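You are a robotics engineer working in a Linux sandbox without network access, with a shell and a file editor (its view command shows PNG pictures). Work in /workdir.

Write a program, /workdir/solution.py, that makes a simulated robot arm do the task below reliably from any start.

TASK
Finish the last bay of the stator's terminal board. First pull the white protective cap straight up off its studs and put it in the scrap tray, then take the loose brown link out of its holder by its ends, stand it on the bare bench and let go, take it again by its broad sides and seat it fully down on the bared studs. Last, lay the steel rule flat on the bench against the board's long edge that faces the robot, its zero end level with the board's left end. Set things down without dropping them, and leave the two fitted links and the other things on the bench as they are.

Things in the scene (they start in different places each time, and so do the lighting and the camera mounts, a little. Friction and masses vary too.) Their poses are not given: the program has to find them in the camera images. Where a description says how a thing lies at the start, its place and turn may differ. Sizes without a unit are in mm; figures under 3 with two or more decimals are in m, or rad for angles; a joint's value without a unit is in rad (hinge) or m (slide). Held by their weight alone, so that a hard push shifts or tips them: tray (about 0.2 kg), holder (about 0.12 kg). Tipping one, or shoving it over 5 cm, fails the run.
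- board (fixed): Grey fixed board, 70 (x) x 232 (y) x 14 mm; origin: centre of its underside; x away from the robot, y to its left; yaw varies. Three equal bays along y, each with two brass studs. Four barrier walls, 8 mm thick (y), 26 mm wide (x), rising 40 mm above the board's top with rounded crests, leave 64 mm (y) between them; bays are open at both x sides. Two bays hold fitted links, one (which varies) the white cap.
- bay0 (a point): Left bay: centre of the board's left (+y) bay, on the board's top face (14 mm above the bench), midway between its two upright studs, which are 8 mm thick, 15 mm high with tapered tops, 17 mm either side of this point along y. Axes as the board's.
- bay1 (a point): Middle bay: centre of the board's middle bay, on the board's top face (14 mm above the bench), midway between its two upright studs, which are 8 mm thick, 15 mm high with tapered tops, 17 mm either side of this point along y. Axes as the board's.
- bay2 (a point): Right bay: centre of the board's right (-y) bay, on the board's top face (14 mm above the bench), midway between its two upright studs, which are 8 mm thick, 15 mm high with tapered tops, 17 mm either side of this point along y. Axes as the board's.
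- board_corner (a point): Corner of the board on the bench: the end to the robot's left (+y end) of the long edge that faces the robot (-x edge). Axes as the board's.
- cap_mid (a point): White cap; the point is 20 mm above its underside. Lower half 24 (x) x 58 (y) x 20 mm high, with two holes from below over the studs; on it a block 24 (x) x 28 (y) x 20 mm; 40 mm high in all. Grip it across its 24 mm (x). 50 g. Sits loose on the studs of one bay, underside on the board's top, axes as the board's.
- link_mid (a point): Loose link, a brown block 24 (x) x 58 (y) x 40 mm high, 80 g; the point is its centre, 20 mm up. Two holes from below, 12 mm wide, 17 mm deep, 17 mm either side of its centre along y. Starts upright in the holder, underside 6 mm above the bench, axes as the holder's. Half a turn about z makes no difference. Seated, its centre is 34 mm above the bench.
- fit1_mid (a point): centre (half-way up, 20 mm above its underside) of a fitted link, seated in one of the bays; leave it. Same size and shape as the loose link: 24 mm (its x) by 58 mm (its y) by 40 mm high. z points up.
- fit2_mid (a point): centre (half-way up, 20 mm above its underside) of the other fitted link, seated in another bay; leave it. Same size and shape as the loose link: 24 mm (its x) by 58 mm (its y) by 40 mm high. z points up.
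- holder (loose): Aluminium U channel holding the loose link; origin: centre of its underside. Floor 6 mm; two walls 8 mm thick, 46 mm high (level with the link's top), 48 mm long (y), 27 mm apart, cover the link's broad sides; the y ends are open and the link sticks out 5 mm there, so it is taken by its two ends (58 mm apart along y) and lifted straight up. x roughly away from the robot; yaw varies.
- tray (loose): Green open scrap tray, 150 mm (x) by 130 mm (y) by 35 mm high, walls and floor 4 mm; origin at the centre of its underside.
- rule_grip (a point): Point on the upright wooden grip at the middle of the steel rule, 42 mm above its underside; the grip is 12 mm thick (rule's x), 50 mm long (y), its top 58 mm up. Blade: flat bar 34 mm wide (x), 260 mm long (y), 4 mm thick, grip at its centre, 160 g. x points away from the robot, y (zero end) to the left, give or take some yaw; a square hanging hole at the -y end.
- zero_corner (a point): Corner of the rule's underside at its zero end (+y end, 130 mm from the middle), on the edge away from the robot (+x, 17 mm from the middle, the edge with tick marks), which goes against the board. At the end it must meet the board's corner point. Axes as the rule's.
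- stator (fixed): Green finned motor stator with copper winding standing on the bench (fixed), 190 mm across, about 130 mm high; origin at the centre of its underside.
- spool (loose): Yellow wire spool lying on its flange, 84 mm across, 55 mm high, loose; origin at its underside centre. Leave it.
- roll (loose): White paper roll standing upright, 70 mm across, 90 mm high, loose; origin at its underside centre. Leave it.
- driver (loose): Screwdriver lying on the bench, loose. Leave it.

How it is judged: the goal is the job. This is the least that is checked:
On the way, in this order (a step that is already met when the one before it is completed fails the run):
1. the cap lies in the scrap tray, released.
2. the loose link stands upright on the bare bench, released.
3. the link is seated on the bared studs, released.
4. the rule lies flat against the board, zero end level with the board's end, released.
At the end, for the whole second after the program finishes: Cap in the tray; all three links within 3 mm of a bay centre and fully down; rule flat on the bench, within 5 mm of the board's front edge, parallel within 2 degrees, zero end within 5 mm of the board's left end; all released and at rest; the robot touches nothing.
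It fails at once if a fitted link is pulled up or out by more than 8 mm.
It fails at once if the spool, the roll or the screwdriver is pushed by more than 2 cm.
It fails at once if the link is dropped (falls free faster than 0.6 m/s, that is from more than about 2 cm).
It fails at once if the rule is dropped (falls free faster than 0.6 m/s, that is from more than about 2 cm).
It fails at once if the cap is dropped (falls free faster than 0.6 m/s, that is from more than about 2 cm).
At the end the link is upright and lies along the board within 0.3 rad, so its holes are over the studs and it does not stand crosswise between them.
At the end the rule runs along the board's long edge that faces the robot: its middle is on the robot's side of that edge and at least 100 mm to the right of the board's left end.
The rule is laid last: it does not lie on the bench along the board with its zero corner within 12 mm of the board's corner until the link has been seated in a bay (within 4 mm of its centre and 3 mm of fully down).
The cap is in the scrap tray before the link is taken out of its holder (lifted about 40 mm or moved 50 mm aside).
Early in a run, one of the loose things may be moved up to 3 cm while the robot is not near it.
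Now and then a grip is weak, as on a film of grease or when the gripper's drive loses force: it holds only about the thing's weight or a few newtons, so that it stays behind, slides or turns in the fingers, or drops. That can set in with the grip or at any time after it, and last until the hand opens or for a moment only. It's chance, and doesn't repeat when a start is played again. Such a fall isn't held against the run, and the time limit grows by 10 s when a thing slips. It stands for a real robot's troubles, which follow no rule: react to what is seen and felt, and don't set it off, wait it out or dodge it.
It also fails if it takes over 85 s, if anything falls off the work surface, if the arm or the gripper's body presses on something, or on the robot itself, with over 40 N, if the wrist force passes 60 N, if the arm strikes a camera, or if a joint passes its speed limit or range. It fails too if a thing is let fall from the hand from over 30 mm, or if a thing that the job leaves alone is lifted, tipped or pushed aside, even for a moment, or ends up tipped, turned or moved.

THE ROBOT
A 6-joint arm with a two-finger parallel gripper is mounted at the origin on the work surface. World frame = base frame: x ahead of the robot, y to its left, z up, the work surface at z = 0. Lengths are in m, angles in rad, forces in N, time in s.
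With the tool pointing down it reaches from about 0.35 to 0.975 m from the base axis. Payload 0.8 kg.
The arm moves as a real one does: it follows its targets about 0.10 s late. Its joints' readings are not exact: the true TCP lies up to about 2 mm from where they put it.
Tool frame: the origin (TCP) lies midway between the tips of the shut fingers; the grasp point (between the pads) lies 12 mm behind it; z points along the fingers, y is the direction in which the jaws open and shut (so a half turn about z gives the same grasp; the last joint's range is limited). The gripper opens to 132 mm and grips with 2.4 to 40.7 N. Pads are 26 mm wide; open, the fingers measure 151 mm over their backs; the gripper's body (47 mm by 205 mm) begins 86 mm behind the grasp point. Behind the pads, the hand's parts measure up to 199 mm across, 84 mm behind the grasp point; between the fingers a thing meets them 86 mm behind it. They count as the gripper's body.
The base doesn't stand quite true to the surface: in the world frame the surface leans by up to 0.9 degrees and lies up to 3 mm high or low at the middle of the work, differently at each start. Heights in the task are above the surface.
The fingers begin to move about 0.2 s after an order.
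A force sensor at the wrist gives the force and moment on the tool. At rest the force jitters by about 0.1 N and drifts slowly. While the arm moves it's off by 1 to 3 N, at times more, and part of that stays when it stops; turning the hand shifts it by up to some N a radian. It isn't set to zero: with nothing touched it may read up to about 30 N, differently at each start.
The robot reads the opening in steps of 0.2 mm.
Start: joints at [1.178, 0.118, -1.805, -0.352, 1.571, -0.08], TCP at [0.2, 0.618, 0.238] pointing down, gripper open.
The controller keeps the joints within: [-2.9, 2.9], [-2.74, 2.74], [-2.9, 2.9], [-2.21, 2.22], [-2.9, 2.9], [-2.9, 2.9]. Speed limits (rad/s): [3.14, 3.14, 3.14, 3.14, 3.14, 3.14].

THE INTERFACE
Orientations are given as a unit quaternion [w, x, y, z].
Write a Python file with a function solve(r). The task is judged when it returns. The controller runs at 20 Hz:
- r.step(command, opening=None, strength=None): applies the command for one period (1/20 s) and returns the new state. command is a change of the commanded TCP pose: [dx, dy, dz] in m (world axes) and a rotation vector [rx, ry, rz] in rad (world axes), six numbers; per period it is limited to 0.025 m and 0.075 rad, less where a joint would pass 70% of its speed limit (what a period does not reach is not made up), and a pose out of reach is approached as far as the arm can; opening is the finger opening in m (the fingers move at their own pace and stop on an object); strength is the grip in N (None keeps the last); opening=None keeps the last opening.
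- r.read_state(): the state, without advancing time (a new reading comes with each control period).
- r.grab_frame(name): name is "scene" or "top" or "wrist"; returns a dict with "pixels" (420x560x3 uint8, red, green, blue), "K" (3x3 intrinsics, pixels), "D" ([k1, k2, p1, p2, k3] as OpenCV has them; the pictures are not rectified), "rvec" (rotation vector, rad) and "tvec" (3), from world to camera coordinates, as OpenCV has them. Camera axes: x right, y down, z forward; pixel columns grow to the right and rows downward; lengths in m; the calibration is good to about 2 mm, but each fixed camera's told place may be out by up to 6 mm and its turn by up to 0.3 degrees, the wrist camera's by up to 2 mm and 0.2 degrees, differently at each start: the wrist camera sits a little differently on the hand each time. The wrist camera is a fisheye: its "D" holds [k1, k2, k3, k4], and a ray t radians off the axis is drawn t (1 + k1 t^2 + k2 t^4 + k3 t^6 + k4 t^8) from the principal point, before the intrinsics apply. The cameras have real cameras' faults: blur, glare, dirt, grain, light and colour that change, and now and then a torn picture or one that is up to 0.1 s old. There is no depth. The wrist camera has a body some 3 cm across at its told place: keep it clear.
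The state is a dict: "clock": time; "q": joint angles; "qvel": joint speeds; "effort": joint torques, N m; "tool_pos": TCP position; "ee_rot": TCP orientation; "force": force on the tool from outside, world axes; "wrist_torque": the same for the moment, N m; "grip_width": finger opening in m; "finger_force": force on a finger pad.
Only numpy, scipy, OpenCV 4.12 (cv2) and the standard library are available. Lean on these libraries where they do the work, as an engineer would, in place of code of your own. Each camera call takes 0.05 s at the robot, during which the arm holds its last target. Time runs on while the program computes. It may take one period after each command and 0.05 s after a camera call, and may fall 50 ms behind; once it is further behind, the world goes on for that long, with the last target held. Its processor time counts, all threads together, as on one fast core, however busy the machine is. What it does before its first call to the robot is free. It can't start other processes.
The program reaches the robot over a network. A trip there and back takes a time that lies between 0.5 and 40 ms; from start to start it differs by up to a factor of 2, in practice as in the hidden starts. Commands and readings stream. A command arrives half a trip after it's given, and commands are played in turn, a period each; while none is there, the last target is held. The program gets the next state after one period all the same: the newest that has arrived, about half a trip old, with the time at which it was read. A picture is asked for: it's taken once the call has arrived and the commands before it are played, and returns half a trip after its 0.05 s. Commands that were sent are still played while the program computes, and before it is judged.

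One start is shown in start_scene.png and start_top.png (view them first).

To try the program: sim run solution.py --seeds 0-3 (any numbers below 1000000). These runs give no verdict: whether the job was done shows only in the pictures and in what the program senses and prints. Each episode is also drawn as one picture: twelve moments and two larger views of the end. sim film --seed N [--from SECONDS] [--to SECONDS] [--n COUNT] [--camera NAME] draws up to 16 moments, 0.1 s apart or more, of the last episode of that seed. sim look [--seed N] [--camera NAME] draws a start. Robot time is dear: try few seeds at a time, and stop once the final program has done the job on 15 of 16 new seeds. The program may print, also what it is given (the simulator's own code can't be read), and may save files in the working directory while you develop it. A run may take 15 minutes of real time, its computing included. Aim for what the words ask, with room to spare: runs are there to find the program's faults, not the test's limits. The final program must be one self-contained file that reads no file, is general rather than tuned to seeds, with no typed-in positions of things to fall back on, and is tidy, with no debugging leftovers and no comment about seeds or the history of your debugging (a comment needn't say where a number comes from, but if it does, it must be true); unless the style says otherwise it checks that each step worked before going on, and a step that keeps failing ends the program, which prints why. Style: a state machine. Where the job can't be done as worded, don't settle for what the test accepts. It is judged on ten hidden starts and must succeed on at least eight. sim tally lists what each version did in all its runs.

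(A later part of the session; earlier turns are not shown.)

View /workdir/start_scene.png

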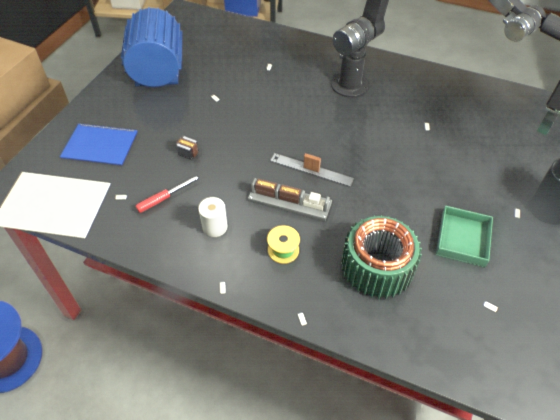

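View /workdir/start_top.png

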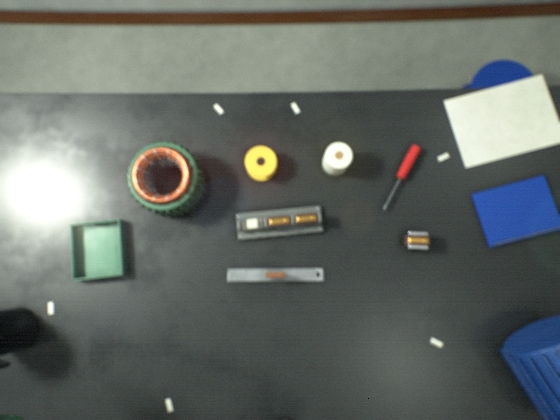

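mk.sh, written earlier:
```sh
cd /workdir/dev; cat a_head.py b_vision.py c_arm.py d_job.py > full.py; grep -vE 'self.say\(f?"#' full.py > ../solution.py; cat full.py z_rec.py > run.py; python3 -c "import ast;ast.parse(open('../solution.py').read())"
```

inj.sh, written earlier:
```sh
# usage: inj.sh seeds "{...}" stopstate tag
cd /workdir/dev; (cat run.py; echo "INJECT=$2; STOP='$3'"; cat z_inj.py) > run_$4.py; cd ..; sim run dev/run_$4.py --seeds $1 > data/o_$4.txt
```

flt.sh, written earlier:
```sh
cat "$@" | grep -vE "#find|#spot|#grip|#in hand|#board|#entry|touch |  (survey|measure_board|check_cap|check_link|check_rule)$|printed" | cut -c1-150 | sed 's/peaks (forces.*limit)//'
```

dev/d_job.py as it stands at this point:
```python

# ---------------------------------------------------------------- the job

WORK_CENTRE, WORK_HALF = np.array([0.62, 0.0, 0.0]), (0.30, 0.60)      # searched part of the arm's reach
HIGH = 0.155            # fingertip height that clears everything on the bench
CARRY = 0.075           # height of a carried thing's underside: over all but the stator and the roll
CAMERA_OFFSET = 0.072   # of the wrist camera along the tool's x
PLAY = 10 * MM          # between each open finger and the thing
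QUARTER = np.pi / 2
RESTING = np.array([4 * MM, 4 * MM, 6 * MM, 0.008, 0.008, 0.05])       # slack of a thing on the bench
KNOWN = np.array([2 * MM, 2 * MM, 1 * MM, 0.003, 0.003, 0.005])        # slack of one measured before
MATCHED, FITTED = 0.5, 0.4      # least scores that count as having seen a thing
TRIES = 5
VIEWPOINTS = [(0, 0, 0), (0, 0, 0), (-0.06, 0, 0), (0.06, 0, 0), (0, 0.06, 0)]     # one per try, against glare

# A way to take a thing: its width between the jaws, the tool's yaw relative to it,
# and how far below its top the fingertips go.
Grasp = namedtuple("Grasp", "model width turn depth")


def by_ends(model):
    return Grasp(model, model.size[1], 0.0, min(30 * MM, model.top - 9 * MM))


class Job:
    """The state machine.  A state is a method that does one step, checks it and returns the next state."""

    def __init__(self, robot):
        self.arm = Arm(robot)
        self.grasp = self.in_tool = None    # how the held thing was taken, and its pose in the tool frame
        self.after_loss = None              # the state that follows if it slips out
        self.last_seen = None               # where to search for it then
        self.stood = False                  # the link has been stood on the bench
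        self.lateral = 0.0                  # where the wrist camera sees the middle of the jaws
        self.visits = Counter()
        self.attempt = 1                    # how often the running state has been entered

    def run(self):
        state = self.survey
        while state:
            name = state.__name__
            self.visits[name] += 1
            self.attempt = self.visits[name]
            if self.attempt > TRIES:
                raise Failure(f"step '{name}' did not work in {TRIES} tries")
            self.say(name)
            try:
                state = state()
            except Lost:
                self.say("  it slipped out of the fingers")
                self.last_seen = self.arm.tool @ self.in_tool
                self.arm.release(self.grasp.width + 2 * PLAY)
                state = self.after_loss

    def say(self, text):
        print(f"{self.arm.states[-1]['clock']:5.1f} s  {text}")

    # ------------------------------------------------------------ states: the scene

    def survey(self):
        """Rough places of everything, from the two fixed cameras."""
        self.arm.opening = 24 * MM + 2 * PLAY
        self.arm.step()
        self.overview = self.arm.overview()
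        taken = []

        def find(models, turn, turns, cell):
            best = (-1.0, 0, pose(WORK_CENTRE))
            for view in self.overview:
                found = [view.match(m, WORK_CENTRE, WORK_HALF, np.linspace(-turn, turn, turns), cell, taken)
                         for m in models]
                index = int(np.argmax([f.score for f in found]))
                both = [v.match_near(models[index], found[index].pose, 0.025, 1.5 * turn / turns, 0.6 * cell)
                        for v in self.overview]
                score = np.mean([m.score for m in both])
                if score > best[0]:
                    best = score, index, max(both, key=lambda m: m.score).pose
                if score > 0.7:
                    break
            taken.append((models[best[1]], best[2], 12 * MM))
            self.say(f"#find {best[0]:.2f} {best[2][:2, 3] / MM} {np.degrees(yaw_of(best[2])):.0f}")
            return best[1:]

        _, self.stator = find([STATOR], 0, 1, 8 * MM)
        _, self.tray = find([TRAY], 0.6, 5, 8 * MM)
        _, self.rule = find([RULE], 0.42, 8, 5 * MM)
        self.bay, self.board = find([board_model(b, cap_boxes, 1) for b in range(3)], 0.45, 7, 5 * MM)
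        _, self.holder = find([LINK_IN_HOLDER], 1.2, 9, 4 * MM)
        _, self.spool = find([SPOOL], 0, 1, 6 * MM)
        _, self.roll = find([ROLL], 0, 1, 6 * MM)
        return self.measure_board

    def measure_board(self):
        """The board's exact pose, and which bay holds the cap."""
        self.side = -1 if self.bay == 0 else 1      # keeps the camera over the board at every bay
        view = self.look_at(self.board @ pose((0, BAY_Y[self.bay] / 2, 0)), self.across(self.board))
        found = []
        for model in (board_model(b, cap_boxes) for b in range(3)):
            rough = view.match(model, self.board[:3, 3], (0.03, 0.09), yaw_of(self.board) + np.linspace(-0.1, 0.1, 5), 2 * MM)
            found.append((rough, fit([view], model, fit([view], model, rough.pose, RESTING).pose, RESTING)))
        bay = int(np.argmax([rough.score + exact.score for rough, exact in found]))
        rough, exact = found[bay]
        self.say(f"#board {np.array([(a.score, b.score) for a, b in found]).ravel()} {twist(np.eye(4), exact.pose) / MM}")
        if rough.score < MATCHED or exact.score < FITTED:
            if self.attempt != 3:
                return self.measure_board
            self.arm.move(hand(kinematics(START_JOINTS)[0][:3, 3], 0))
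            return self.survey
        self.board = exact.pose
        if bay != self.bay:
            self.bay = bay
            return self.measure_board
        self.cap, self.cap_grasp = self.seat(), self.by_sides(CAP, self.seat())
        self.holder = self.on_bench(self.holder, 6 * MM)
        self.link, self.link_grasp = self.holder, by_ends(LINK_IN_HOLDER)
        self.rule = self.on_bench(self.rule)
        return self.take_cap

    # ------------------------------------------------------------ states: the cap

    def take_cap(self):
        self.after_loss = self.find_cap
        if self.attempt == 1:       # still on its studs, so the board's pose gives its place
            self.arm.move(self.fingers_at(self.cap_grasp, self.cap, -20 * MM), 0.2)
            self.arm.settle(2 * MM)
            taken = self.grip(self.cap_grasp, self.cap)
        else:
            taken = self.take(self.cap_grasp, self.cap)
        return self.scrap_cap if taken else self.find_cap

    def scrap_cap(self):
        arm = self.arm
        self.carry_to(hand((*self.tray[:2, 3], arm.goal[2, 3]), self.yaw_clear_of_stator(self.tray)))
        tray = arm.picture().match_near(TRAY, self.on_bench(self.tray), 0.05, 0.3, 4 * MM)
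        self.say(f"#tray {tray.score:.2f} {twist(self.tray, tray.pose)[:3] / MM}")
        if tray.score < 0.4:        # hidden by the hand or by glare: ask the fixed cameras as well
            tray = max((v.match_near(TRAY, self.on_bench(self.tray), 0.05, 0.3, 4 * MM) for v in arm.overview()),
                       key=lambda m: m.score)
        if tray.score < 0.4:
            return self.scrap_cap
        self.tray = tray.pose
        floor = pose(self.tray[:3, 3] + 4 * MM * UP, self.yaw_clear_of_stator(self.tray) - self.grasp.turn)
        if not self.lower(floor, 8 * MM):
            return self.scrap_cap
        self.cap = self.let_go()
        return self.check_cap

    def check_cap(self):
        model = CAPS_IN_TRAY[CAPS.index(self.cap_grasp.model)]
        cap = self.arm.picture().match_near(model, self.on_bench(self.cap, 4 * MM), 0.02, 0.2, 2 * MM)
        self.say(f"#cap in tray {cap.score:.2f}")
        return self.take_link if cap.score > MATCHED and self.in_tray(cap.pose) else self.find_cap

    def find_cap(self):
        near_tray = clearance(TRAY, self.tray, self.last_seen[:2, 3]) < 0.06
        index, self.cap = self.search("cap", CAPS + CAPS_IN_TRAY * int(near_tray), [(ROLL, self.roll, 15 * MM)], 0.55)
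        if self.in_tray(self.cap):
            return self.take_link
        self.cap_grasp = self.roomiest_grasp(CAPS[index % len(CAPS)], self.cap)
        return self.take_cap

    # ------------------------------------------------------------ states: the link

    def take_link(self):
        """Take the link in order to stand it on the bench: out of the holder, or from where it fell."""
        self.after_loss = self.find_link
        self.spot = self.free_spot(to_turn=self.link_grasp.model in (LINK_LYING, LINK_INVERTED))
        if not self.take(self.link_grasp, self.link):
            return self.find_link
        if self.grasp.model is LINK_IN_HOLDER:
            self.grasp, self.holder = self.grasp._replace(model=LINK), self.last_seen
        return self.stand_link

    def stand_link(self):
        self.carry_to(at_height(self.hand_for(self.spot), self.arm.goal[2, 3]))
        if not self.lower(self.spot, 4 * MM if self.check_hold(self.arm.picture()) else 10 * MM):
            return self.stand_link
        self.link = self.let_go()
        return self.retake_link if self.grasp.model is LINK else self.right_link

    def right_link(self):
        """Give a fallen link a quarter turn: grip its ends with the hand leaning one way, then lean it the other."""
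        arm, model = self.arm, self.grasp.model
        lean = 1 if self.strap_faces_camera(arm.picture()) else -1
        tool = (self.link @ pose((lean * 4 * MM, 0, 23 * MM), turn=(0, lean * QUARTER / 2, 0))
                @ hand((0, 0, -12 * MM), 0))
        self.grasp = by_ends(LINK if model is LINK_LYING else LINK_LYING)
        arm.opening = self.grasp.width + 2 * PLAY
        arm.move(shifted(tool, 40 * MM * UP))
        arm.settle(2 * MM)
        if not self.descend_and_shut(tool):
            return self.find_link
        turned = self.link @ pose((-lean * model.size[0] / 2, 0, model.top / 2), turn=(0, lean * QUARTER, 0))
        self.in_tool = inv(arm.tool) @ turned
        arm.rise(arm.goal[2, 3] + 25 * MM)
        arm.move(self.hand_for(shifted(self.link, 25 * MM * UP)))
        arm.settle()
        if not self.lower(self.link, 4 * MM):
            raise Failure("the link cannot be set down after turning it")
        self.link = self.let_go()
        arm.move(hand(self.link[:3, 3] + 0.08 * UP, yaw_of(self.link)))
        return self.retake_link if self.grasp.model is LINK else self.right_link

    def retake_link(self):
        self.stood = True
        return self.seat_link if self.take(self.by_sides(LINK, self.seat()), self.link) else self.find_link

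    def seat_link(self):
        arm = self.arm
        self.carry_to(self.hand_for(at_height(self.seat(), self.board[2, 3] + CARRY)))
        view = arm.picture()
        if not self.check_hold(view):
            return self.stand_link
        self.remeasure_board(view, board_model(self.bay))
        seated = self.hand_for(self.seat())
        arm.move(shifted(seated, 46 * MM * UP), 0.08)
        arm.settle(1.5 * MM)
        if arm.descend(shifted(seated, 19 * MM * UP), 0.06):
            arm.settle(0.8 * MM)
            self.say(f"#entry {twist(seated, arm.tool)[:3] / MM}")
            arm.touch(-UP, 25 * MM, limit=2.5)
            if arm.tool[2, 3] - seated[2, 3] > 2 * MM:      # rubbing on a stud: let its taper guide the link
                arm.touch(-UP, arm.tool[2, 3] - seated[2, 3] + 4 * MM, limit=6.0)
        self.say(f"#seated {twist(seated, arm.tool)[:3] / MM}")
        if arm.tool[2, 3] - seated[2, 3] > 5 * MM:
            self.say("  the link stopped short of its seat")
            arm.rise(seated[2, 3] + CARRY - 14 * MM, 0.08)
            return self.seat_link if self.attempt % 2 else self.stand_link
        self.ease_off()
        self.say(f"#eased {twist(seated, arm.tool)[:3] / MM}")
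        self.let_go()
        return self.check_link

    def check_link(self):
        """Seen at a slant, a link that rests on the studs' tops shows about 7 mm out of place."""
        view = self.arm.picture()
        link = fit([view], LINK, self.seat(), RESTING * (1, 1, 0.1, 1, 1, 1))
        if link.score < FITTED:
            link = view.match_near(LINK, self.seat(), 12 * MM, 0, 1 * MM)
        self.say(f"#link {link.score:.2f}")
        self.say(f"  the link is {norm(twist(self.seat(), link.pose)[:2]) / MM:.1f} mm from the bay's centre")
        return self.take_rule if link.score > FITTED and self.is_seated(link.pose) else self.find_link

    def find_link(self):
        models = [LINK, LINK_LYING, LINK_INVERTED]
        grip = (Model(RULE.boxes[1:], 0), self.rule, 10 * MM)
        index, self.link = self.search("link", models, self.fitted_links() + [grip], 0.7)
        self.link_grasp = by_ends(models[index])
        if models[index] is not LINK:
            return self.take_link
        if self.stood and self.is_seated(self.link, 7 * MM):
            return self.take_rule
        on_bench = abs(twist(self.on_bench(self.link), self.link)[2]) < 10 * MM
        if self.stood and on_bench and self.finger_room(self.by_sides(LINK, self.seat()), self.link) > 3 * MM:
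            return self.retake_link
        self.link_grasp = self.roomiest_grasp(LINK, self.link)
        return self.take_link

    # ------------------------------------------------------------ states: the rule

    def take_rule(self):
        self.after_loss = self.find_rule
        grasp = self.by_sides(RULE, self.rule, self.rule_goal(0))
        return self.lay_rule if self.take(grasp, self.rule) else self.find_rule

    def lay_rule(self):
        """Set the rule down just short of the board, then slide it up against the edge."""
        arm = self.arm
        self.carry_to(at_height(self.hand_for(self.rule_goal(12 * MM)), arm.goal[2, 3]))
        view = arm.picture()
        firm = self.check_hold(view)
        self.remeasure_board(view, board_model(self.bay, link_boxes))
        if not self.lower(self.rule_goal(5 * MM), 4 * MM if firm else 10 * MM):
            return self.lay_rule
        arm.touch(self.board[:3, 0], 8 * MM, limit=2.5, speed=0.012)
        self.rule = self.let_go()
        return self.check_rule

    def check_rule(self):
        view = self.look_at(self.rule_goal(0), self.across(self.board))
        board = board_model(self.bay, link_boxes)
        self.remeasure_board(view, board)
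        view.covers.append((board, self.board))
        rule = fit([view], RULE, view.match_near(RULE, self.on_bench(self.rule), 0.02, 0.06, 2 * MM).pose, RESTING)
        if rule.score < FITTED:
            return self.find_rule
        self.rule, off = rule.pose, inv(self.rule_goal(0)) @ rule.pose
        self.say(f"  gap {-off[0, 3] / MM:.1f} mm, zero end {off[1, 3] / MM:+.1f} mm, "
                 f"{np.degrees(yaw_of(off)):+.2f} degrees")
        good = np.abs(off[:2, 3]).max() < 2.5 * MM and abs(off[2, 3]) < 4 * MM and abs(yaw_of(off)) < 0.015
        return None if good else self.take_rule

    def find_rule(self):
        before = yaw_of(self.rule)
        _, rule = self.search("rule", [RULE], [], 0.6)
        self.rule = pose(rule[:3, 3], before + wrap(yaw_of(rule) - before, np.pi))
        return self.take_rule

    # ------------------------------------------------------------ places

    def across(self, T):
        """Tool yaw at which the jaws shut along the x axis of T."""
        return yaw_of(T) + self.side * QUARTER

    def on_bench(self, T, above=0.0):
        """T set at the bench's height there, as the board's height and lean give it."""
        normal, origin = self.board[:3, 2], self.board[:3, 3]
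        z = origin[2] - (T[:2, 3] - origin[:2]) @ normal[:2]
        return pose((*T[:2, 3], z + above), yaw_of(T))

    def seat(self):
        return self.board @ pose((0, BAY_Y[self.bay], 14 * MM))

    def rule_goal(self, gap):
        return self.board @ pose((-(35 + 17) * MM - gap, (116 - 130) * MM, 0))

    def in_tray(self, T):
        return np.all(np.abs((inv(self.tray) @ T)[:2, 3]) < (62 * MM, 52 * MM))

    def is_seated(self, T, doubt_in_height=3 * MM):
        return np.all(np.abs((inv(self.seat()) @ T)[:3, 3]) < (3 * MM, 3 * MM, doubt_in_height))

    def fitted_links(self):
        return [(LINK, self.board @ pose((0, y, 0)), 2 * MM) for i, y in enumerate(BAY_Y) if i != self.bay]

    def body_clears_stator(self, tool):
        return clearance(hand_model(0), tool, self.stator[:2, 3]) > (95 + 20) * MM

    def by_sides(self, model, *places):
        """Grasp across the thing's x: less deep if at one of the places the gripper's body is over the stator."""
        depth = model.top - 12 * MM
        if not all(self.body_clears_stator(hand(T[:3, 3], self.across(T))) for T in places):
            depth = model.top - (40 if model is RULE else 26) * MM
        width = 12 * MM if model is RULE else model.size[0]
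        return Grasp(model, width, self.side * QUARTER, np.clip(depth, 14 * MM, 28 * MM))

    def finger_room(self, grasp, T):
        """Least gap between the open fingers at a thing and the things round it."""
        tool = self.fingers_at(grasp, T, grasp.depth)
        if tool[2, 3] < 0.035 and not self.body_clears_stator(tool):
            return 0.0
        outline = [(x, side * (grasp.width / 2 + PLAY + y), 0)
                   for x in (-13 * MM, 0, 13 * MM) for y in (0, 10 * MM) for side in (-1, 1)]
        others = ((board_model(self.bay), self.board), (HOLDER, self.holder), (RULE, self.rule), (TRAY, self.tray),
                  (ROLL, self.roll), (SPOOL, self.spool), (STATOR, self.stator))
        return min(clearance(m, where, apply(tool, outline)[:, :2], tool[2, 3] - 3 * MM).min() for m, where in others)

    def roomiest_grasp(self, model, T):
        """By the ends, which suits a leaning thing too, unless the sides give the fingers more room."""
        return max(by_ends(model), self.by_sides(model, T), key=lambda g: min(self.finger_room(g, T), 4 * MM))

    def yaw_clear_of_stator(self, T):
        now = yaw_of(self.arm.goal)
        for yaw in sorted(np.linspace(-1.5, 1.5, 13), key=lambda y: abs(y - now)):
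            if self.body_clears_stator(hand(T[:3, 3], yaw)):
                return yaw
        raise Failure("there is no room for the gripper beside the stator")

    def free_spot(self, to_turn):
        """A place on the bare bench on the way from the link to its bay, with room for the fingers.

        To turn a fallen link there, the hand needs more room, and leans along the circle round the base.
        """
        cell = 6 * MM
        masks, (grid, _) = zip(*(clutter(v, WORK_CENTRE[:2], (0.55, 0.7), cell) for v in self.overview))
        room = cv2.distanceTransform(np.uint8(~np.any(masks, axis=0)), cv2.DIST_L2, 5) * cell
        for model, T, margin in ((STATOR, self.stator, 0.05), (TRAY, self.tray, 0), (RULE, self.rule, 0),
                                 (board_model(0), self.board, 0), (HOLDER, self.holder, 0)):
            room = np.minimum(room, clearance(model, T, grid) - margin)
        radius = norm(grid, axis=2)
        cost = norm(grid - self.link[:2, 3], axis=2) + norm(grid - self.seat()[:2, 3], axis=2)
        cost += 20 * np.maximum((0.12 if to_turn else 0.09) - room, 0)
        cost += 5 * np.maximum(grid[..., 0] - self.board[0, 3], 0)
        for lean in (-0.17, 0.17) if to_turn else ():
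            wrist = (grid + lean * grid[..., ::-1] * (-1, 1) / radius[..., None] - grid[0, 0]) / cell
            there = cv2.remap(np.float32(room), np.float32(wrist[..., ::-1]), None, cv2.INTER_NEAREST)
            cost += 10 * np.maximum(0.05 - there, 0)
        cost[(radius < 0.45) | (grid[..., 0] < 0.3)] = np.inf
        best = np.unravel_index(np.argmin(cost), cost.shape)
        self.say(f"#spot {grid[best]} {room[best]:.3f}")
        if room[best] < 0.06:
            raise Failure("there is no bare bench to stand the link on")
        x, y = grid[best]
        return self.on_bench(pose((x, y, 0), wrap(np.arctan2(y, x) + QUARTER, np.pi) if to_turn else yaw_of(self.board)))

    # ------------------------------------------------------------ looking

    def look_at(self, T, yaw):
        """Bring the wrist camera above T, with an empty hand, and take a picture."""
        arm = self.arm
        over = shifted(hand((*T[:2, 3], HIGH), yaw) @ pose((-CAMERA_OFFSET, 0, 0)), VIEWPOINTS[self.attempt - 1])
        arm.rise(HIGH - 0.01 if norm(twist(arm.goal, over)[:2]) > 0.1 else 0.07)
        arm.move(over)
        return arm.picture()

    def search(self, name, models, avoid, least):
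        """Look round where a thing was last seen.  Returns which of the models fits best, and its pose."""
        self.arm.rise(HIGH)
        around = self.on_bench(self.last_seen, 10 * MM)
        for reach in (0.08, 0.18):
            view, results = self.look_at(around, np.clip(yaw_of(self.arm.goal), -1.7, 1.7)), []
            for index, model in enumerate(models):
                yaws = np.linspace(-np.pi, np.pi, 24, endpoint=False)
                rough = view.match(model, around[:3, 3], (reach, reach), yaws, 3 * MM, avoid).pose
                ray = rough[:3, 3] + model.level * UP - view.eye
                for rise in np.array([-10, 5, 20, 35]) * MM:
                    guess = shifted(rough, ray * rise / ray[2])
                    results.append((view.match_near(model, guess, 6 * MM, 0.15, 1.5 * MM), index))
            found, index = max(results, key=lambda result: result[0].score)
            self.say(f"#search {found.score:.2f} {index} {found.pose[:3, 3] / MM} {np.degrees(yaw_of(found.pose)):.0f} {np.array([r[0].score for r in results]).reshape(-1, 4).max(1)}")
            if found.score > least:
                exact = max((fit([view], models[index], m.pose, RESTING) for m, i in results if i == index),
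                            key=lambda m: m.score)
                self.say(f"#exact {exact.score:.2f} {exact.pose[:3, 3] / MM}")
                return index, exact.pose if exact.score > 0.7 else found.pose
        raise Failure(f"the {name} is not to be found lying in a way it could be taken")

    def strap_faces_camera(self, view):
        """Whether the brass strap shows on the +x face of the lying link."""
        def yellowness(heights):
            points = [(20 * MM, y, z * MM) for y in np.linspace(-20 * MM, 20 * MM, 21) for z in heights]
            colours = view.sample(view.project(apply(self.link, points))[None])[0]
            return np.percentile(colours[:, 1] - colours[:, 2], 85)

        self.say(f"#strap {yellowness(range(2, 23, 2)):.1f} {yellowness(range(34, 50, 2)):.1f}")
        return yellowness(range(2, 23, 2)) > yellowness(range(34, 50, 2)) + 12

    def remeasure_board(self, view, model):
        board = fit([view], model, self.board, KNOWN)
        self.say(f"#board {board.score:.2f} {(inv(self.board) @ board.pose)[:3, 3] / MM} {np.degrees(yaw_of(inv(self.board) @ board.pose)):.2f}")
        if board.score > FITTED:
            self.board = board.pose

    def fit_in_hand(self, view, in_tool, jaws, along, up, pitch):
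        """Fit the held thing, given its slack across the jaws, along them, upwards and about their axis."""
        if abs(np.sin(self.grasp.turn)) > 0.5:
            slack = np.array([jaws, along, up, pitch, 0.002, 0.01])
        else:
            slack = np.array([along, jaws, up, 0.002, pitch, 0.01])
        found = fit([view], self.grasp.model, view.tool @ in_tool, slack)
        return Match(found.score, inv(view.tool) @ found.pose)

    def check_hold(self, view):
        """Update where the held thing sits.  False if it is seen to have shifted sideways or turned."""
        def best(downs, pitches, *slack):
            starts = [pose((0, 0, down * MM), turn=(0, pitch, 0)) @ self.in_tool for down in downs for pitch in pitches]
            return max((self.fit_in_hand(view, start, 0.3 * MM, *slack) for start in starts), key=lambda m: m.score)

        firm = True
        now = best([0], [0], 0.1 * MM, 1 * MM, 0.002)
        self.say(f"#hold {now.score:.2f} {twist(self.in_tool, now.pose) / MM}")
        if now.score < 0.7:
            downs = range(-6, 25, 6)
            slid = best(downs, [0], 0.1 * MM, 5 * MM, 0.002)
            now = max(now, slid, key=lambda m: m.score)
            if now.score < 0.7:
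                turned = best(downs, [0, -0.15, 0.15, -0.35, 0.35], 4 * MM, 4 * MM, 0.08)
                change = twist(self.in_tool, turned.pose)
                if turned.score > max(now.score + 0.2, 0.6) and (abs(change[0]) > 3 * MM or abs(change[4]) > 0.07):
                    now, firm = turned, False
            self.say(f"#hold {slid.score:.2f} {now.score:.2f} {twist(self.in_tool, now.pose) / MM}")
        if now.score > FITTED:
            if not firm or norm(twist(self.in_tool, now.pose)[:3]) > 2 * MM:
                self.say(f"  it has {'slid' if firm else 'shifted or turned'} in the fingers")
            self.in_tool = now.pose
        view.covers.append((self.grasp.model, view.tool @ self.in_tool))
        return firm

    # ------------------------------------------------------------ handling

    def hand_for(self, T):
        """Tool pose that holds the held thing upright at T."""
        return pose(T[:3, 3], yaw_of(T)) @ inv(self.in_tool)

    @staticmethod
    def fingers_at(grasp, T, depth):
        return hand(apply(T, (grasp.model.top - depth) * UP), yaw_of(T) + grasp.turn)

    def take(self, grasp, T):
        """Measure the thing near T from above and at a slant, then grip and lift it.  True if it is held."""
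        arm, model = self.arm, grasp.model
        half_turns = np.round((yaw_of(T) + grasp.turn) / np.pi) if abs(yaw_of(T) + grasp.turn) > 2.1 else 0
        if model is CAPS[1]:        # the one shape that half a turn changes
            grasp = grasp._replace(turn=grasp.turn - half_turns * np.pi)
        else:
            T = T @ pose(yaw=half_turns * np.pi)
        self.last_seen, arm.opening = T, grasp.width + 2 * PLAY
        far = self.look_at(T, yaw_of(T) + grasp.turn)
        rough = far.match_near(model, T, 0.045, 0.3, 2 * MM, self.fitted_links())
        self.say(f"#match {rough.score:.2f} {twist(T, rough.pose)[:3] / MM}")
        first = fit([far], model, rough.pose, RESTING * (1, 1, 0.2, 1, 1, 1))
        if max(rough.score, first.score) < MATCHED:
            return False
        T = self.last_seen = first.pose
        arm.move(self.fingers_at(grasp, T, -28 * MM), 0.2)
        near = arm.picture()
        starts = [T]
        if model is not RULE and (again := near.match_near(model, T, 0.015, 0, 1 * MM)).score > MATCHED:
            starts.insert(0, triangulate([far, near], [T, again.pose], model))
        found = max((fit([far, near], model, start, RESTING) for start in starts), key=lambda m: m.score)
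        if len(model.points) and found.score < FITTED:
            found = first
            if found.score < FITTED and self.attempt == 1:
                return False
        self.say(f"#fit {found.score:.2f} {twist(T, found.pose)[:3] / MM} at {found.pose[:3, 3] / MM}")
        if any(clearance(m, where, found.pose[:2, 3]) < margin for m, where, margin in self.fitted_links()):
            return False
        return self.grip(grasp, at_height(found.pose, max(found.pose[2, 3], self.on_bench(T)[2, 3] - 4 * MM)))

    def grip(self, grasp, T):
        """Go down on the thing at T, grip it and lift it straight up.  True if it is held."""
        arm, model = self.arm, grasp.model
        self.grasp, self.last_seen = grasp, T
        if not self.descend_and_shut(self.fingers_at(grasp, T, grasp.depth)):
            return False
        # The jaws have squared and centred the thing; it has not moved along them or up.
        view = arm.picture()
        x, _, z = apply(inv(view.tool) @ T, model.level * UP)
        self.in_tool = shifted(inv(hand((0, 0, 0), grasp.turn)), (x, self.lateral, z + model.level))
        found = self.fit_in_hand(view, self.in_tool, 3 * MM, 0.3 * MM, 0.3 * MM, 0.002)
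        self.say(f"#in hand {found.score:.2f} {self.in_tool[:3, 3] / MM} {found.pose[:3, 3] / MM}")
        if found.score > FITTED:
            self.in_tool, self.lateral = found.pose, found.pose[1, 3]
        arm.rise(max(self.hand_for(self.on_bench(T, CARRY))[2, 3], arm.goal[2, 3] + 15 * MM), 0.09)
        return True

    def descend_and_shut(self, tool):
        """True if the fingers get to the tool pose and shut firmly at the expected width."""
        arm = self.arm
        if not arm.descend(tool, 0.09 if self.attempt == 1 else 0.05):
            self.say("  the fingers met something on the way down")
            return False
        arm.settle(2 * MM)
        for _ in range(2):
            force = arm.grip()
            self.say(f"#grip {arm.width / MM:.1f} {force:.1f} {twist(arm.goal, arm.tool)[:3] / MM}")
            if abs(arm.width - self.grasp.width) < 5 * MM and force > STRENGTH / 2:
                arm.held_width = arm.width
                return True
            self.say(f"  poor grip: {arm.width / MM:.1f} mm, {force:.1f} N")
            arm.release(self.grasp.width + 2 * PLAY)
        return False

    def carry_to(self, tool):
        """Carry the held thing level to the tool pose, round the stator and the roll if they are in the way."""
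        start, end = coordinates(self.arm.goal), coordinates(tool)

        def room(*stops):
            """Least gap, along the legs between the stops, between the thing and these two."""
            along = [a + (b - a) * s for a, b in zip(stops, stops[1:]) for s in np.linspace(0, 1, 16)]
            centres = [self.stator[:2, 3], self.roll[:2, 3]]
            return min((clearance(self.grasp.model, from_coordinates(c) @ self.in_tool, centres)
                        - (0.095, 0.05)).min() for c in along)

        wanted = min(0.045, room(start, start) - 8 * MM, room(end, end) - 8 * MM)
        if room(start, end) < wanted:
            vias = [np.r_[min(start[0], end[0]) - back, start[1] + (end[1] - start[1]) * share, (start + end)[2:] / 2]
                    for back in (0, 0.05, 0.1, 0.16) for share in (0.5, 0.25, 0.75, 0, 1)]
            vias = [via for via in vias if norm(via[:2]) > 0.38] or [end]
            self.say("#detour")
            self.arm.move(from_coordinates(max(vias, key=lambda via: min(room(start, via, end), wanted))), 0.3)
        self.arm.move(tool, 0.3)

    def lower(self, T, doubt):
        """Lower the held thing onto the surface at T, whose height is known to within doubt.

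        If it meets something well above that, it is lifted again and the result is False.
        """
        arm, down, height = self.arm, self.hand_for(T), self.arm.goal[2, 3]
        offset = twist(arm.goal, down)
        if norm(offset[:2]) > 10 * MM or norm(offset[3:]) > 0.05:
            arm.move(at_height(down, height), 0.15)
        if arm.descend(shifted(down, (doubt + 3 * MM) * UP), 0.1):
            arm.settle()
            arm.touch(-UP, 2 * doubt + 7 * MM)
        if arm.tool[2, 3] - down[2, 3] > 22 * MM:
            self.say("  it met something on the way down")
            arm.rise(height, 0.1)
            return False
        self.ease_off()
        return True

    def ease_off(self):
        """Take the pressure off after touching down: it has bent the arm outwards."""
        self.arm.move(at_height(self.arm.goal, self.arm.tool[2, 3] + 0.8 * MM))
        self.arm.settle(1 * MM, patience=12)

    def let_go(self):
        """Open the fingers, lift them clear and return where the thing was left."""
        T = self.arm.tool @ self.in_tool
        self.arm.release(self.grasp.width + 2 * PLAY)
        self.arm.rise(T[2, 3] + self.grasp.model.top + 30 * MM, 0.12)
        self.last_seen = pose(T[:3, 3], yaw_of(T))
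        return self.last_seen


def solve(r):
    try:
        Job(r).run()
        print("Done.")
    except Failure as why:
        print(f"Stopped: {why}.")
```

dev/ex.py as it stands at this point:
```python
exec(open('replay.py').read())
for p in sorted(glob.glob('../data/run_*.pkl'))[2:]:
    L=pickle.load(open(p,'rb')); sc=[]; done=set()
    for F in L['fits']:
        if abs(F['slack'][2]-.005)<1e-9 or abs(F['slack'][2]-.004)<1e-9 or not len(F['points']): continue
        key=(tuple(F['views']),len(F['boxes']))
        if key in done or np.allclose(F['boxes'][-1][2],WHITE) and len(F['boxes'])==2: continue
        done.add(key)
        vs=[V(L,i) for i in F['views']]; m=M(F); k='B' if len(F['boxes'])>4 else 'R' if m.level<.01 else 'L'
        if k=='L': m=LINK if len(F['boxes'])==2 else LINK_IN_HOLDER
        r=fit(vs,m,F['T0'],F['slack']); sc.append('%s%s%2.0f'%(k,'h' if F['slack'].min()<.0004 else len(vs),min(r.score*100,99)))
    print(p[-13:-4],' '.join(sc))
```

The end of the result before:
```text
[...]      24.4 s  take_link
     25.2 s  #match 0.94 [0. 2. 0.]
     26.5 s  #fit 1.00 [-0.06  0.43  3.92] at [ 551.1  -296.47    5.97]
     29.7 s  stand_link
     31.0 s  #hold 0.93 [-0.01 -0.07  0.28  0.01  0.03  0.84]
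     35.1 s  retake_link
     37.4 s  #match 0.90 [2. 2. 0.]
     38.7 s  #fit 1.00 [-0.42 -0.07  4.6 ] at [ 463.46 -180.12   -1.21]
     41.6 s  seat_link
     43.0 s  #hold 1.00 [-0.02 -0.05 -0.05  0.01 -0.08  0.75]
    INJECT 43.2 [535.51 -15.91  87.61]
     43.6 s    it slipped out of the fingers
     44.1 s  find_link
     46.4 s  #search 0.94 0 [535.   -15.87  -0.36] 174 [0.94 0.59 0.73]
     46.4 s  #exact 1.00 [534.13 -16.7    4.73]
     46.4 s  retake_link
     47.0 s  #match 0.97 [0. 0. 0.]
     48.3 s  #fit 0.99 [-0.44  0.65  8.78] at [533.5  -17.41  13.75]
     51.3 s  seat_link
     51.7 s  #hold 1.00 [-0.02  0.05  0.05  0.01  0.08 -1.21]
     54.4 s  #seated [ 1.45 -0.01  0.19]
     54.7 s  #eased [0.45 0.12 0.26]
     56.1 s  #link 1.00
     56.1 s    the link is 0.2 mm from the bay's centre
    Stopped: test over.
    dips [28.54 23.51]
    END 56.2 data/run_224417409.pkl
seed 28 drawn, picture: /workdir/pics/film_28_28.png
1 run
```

```bash
cd /workdir/dev; python3 show.py frames 224363913 "[4,5,6,7,10,13]"; cat > ex.py <<'E'
exec(open('replay.py').read())
for run,t in (('224417409',46.4),('224417409',24.4),('224324087',26.2),('223570265',35.3)):
    L=pickle.load(open(f'../data/run_{run}.pkl','rb'))
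    i=int(np.argmin([abs(f['state']['clock']-t) for f in L['frames']])); G=[F for F in L['fits'] if len(F['views'])==2 and F['t']>t][0]; v=V(L,i); o=[]
    for dz in (-15,0,15):
        ray=G['T'][:3,3]+.04*UP-v.eye; T=shifted(G['T'],ray*dz*MM/ray[2])
        for k in range(3): T=fit([v],LINK,T,RESTING*(1,1,2,1,1,1)).pose; o.append((T[2,3]-G['T'][2,3])*1e3)
    print(np.array(o))
E
python3 ex.py
```

View /workdir/pics/m.png

```text
[-4.28 -3.20 -3.12 -2.84 -3.11 -3.11 -1.82 -2.99 -3.11]
[-4.47 -3.41 -3.32 -3.02 -3.27 -3.29 -1.87 -3.19 -3.28]
[-0.89 -0.31 -0.29 -0.28 -0.29 -0.29  0.29 -0.27 -0.29]
[-1.02 -0.34 -0.29 -0.28 -0.29 -0.29  0.41 -0.26 -0.29]
```

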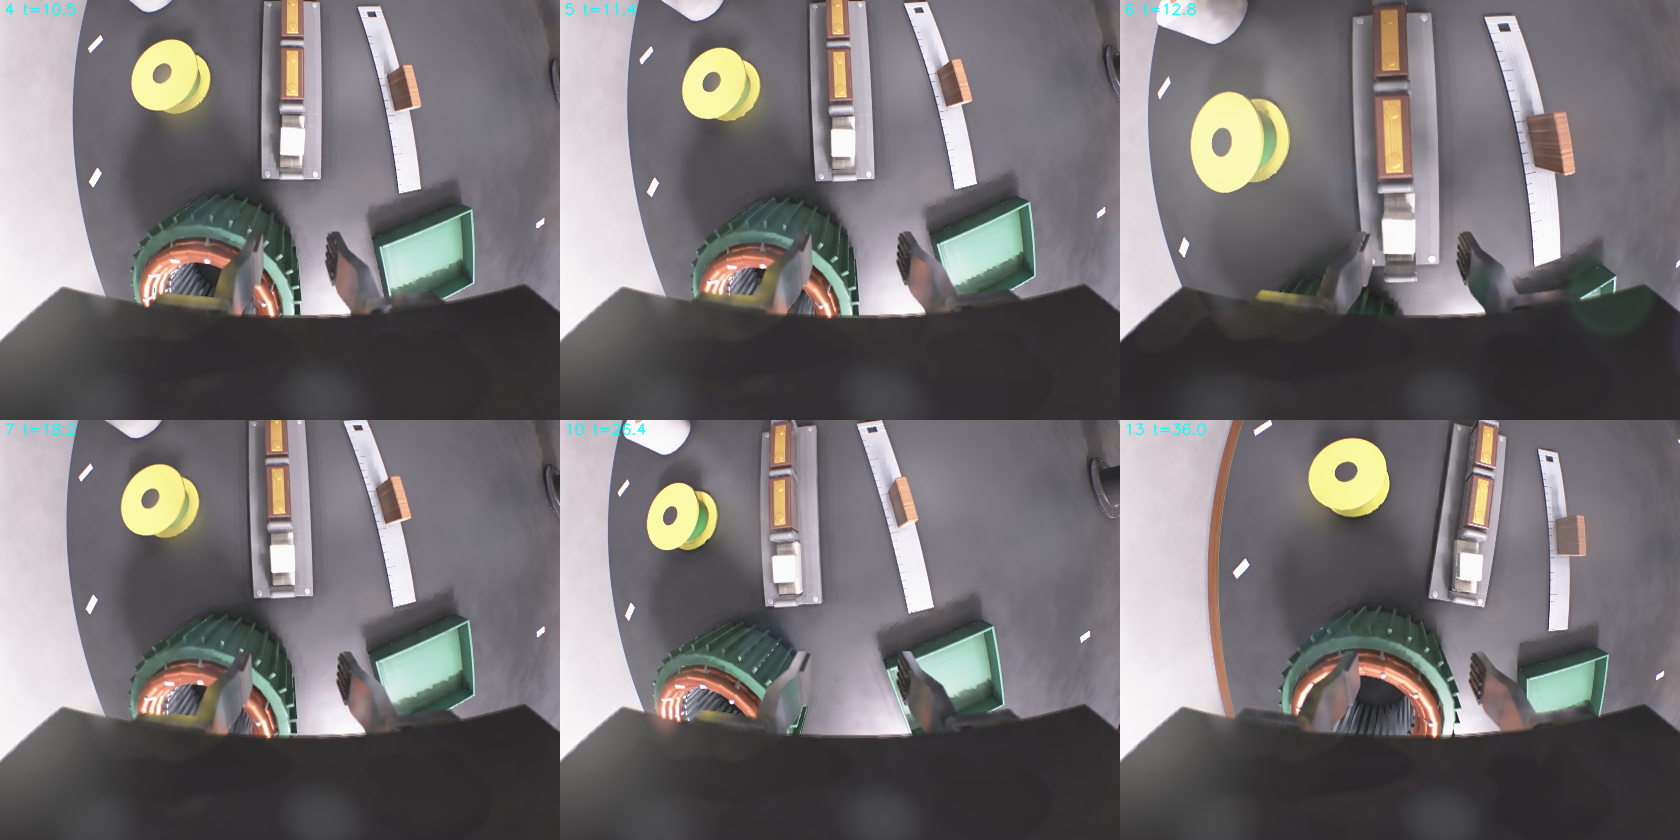

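```bash
cd /workdir/dev; python3 - <<'E'
s=open('d_job.py').read()
def rep(a,b,new):
    global s
    i=s.index(a); j=s.index(b,i+1); s=s[:i]+new+s[j:]
def sub(a,b):
    global s
    assert a in s,a
    s=s.replace(a,b)
rep("    def take_cap","    def scrap_cap",'''    def pull_cap(self):
        """Pull the cap straight up off its studs.  The board's pose gives its place."""
        self.after_loss = self.find_cap
        grasp = self.by_sides(CAP, self.seat())
        self.arm.opening = grasp.width + 2 * PLAY
        self.arm.move(self.fingers_at(grasp, self.seat(), -25 * MM), 0.2)
        self.arm.settle(2 * MM)
        return self.scrap_cap if self.grip(grasp, self.seat()) else self.find_cap

    def take_fallen_cap(self):
        return self.scrap_cap if self.take(self.roomiest_grasp(self.cap_model, self.cap), self.cap) else self.find_cap

''')
sub("        self.cap, self.cap_grasp = self.seat(), self.by_sides(CAP, self.seat())\n","")
sub("        self.rule = self.on_bench(self.rule)\n        return self.take_cap","        self.rule = self.on_bench(self.rule)\n        return self.pull_cap")
sub("CAPS.index(self.cap_grasp.model)","CAPS.index(self.grasp.model)")
rep("    def find_cap","    # ------------------------------------------------------------ states: the link",'''    def find_cap(self):
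        def at_bay(T):
            return norm(twist(T, self.seat())[:2]) < 14 * MM

        if at_bay(self.last_seen) and self.attempt != 3:
            view = self.look_at(self.seat(), self.across(self.board))
            filled, empty = (view.match_near(board_model(self.bay, filling, 1), self.board, 4 * MM, 0, 1.5 * MM).score
                             for filling in (cap_boxes, None))
            self.say(f"#bay {filled:.2f} {empty:.2f}")
            if filled > empty + 0.04:
                return self.pull_cap
        near_tray = clearance(TRAY, self.tray, self.last_seen[:2, 3]) < 0.06
        index, self.cap = self.search("cap", CAPS + CAPS_IN_TRAY * int(near_tray), [(ROLL, self.roll, 15 * MM)], 0.55)
        self.cap_model = CAPS[index % len(CAPS)]
        if self.in_tray(self.cap):
            return self.take_link
        return self.pull_cap if at_bay(self.cap) else self.take_fallen_cap

''')
sub('''            if abs(arm.width - self.grasp.width) < 5 * MM and force > STRENGTH / 2:
''','''            if least < arm.width < self.grasp.width + 8 * MM and force > STRENGTH / 2:
''')
sub('''        arm.settle(2 * MM)
        for _ in range(2):''','''        arm.settle(2 * MM)
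        least = 15 * MM if self.grasp.model in CAPS else self.grasp.width - 5 * MM      # any hold will do for scrap
        for _ in range(2):''')
sub('''                exact = max((fit([view], models[index], m.pose, RESTING) for m, i in results if i == index),
                            key=lambda m: m.score)
''','''                exact = found
                for _ in range(3):
                    exact = fit([view], models[index], exact.pose, RESTING * (1, 1, 2, 1, 1, 1))
''')
open('d_job.py','w').write(s)
E
sh mk.sh; cat > ex.py <<'E'
exec(open('replay.py').read())
for p in sorted(glob.glob('../data/run_*.pkl'))[2:]:
    L=pickle.load(open(p,'rb')); B=[F for F in L['fits'] if len(F['boxes'])>8 and F['t']<6]
    F=max(B,key=lambda F:F['score']); bay=[i for i in range(3) if any(b[2]==WHITE and abs((b[0][1]+b[1][1])/2-BAY_Y[i])<.001 for b in F['boxes'])][0]
    idx=[2]+{'224363913':[4,7],'223719812':[5,6]}.get(p[-13:-4],[])
    print(p[-13:-4],[np.array([V(L,i).match_near(board_model(bay,f,1),F['T'],.004,0,.0015).score for f in (cap_boxes,None)]) for i in idx])
E
python3 ex.py | sed 's/array//g'; sh inj.sh 27 "{'pull_cap':0.7,'take_rule':1.7}" none b; sh inj.sh 24 "{'pull_cap':0.3}" take_link c; sh inj.sh 29 "{'pull_cap':2.3}" take_link a; sh flt.sh ../data/o_[bca].txt
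```

```text
223316351 [([0.82, 0.71])]
223316963 [([0.80, 0.76])]
223317275 [([0.75, 0.74])]
223319418 [([0.83, 0.76])]
223484389 [([0.83, 0.78])]
223489767 [([0.80, 0.73])]
223503682 [([0.74, 0.67])]
223506716 [([0.80, 0.73])]
223536958 [([0.83, 0.77])]
223542051 [([0.86, 0.73])]
223556568 [([0.84, 0.81])]
223570265 [([0.74, 0.72])]
223649181 [([0.84, 0.75])]
223674852 [([0.43, 0.44])]
223689442 [([0.68, 0.67])]
223719812 [([0.84, 0.75]), ([0.65, 0.72]), ([0.58, 0.67])]
223974252 [([0.49, 0.49])]
223976792 [([0.70, 0.70])]
224053302 [([0.84, 0.75])]
224324087 [([0.76, 0.73])]
224363913 [([0.81, 0.78]), ([0.75, 0.70]), ([0.75, 0.71])]
224417409 [([0.81, 0.74])]
seed 29: ran (28.84 s, 1.22 s of it while the program computed)
  : {'wrist_N': 4.33, 'joint_speed': 0.46}
      3.4 s  pull_cap
      7.3 s  scrap_cap
    INJECT 8.4 [476.31 208.78  88.43]
      8.8 s    it slipped out of the fingers
      9.3 s  find_cap
     11.4 s  #search 0.79 1 [478.57 295.96  -6.85] -9 [0.68 0.79 0.64 0.41 0.46 0.4 ]
     11.4 s  #exact 0.00 [478.57 295.96  -6.85]
     11.4 s  take_fallen_cap
     13.6 s  #match 0.80 [-2.  2.  0.]
     15.0 s  #fit 0.00 [ 0.05 -0.01  5.38] at [476.62 297.95  -1.47]
     17.7 s  scrap_cap
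     19.8 s  #tray 0.37 [-8.   52.   -8.02]
     24.9 s  #cap in tray 0.39
     24.9 s  find_cap
     27.1 s  #search 0.72 1 [380.73 447.24  -9.04] 111 [0.67 0.72 0.62 0.38 0.45 0.38]
     27.1 s  #exact 0.00 [380.73 447.24  -9.04]
    Stopped: test over.
    dips []
    END 27.5 data/run_224621629.pkl
seed 29 drawn, picture: /workdir/pics/film_31_29.png
1 run
seed 27: ran (72.54 s, 0.99 s of it while the program computed)
  : {'wrist_N': 11.28, 'joint_speed': 0.47}
      3.7 s  pull_cap
    INJECT 8.275 [596.24 159.62  51.01]
      8.7 s    it slipped out of the fingers
      9.2 s  find_cap
     10.4 s  #bay 0.64 0.71
     10.8 s  #search 0.88 1 [666.31 157.38   0.7 ] 0 [0.79 0.88 0.67]
     10.8 s  #exact 0.00 [666.31 157.38   0.7 ]
     10.8 s  take_fallen_cap
     12.8 s  #match 0.85 [ 2. -4.  0.]
     14.1 s  #fit 0.00 [-0.03  0.13  5.5 ] at [668.27 153.51   6.19]
     17.5 s  scrap_cap
     17.5 s  #detour
     20.3 s  #tray 0.72 [ 12.   -20.     1.04]
     24.2 s  #cap in tray 0.79
     24.2 s  take_link
     27.5 s  #match 0.96 [-6.  0.  0.]
     29.1 s  #fit 1.00 [-0.02  0.71  0.59] at [ 454.75 -282.34    2.41]
     32.0 s  stand_link
     33.4 s  #hold 1.00 [ 0.01 -0.06  0.05 -0.01 -0.02  0.37]
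     36.6 s  retake_link
     38.6 s  #match 0.96 [-2.  2.  0.]
     40.6 s  #fit 1.00 [ 0.21 -0.03  0.07] at [ 498.44 -147.77   -1.76]
     43.5 s  seat_link
     45.5 s  #hold 1.00 [ 0.    0.03 -0.22  0.02 -0.21 -1.08]
     48.4 s  #seated [1.55 0.55 1.26]
     48.8 s  #eased [0.4  0.41 1.35]
     50.2 s  #link 1.00
     50.2 s    the link is 1.1 mm from the bay's centre
     50.2 s  take_rule
     52.6 s  #match 0.88 [-8.  6.  0.]
     54.2 s  #fit 1.00 [ 0.24 -0.16  0.36] at [464.61  98.83   0.69]
     56.6 s    it slipped out of the fingers
     57.0 s  find_rule
    INJECT 57.4917 [463.67  98.46 104.24]
     58.9 s  #search 0.89 0 [462.29  98.44  -0.83] 9 [0.89]
     58.9 s  #exact 1.00 [462.13  98.71   0.67]
     58.9 s  take_rule
     59.4 s  #match 0.89 [0. 0. 0.]
     61.1 s  #fit 1.00 [ 0.27 -0.18 -0.36] at [462.37  98.46   0.19]
     64.4 s  lay_rule
     65.8 s  #hold 1.00 [ 0.    0.04  0.12  0.4  -0.06 -0.86]
     71.1 s    gap -0.2 mm, zero end +0.5 mm, -0.00 degrees
    Done.
    dips [55.88  5.62]
    END 71.1 data/run_224537237.pkl
seed 27 drawn, picture: /workdir/pics/film_29_27.png
1 run
seed 24: ran (56.63 s, 1.39 s of it while the program computed)
  : {'wrist_N': 2.12, 'joint_speed': 0.44}
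      3.5 s  pull_cap
    INJECT 6.9 [533.4  155.04  41.03]
      7.3 s    it slipped out of the fingers
      7.8 s  find_cap
      9.0 s  #bay 0.64 0.63
      9.4 s  #search 0.78 2 [456.93 168.46   0.68] -3 [0.75 0.63 0.78]
      9.4 s  #exact 0.00 [456.93 168.46   0.68]
      9.4 s  take_fallen_cap
     11.4 s  #match 0.82 [-6.  2.  0.]
     13.1 s  #fit 0.00 [ -0.48  -0.06 -22.37] at [450.45 170.39 -21.69]
     15.2 s    poor grip: 0.4 mm, 0.0 N
     16.6 s    poor grip: 0.4 mm, 0.0 N
     17.3 s  find_cap
     19.5 s  #search 0.84 2 [448.99 167.53  29.95] -3 [0.81 0.75 0.84]
     19.5 s  #exact 0.00 [448.99 167.53  29.95]
     19.5 s  take_fallen_cap
     20.2 s  #match 0.83 [ 0. -2.  0.]
     21.8 s  #fit 0.00 [  0.06  -1.08 -51.06] at [449.05 164.44 -21.11]
     24.9 s    poor grip: 0.4 mm, 0.0 N
     26.4 s    poor grip: 0.4 mm, 0.0 N
     27.0 s  find_cap
     29.4 s  #search 0.82 2 [440.57 167.41  14.84] 177 [0.8  0.65 0.82]
     29.4 s  #exact 0.00 [440.57 167.41  14.84]
     29.4 s  take_fallen_cap
     30.2 s  #match 0.81 [-2.  0.  0.]
     31.9 s  #fit 0.00 [  6.39  -0.17 -29.52] at [444.96 167.23 -14.69]
     34.7 s    poor grip: 0.4 mm, 0.0 N
     36.2 s    poor grip: 0.4 mm, 0.0 N
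     36.9 s  find_cap
     38.7 s  #search 0.82 2 [455.17 170.18  -0.17] -3 [0.8  0.65 0.82]
     38.7 s  #exact 0.00 [455.17 170.18  -0.17]
     38.7 s  take_fallen_cap
     39.5 s  #match 0.82 [0. 0. 0.]
     40.5 s  #fit 0.00 [ -4.4   -0.15 -20.76] at [450.77 170.04 -20.93]
     43.1 s    poor grip: 0.4 mm, 0.0 N
     44.6 s    poor grip: 0.4 mm, 0.0 N
     45.2 s  find_cap
     47.6 s  #search 0.84 2 [449.54 180.12  29.94] 177 [0.82 0.67 0.84]
     47.6 s  #exact 0.00 [449.54 180.12  29.94]
     47.6 s  take_fallen_cap
     48.6 s  #match 0.84 [-2.  0.  0.]
     50.0 s  #fit 0.00 [ -0.36 -13.29 -53.15] at [447.17 166.83 -23.21]
     53.2 s    poor grip: 0.4 mm, 0.0 N
     54.7 s    poor grip: 0.4 mm, 0.0 N
    Stopped: step 'find_cap' did not work in 5 tries.
    dips []
    END 55.3 data/run_224589742.pkl
seed 24 drawn, picture: /workdir/pics/film_30_24.png
1 run
```

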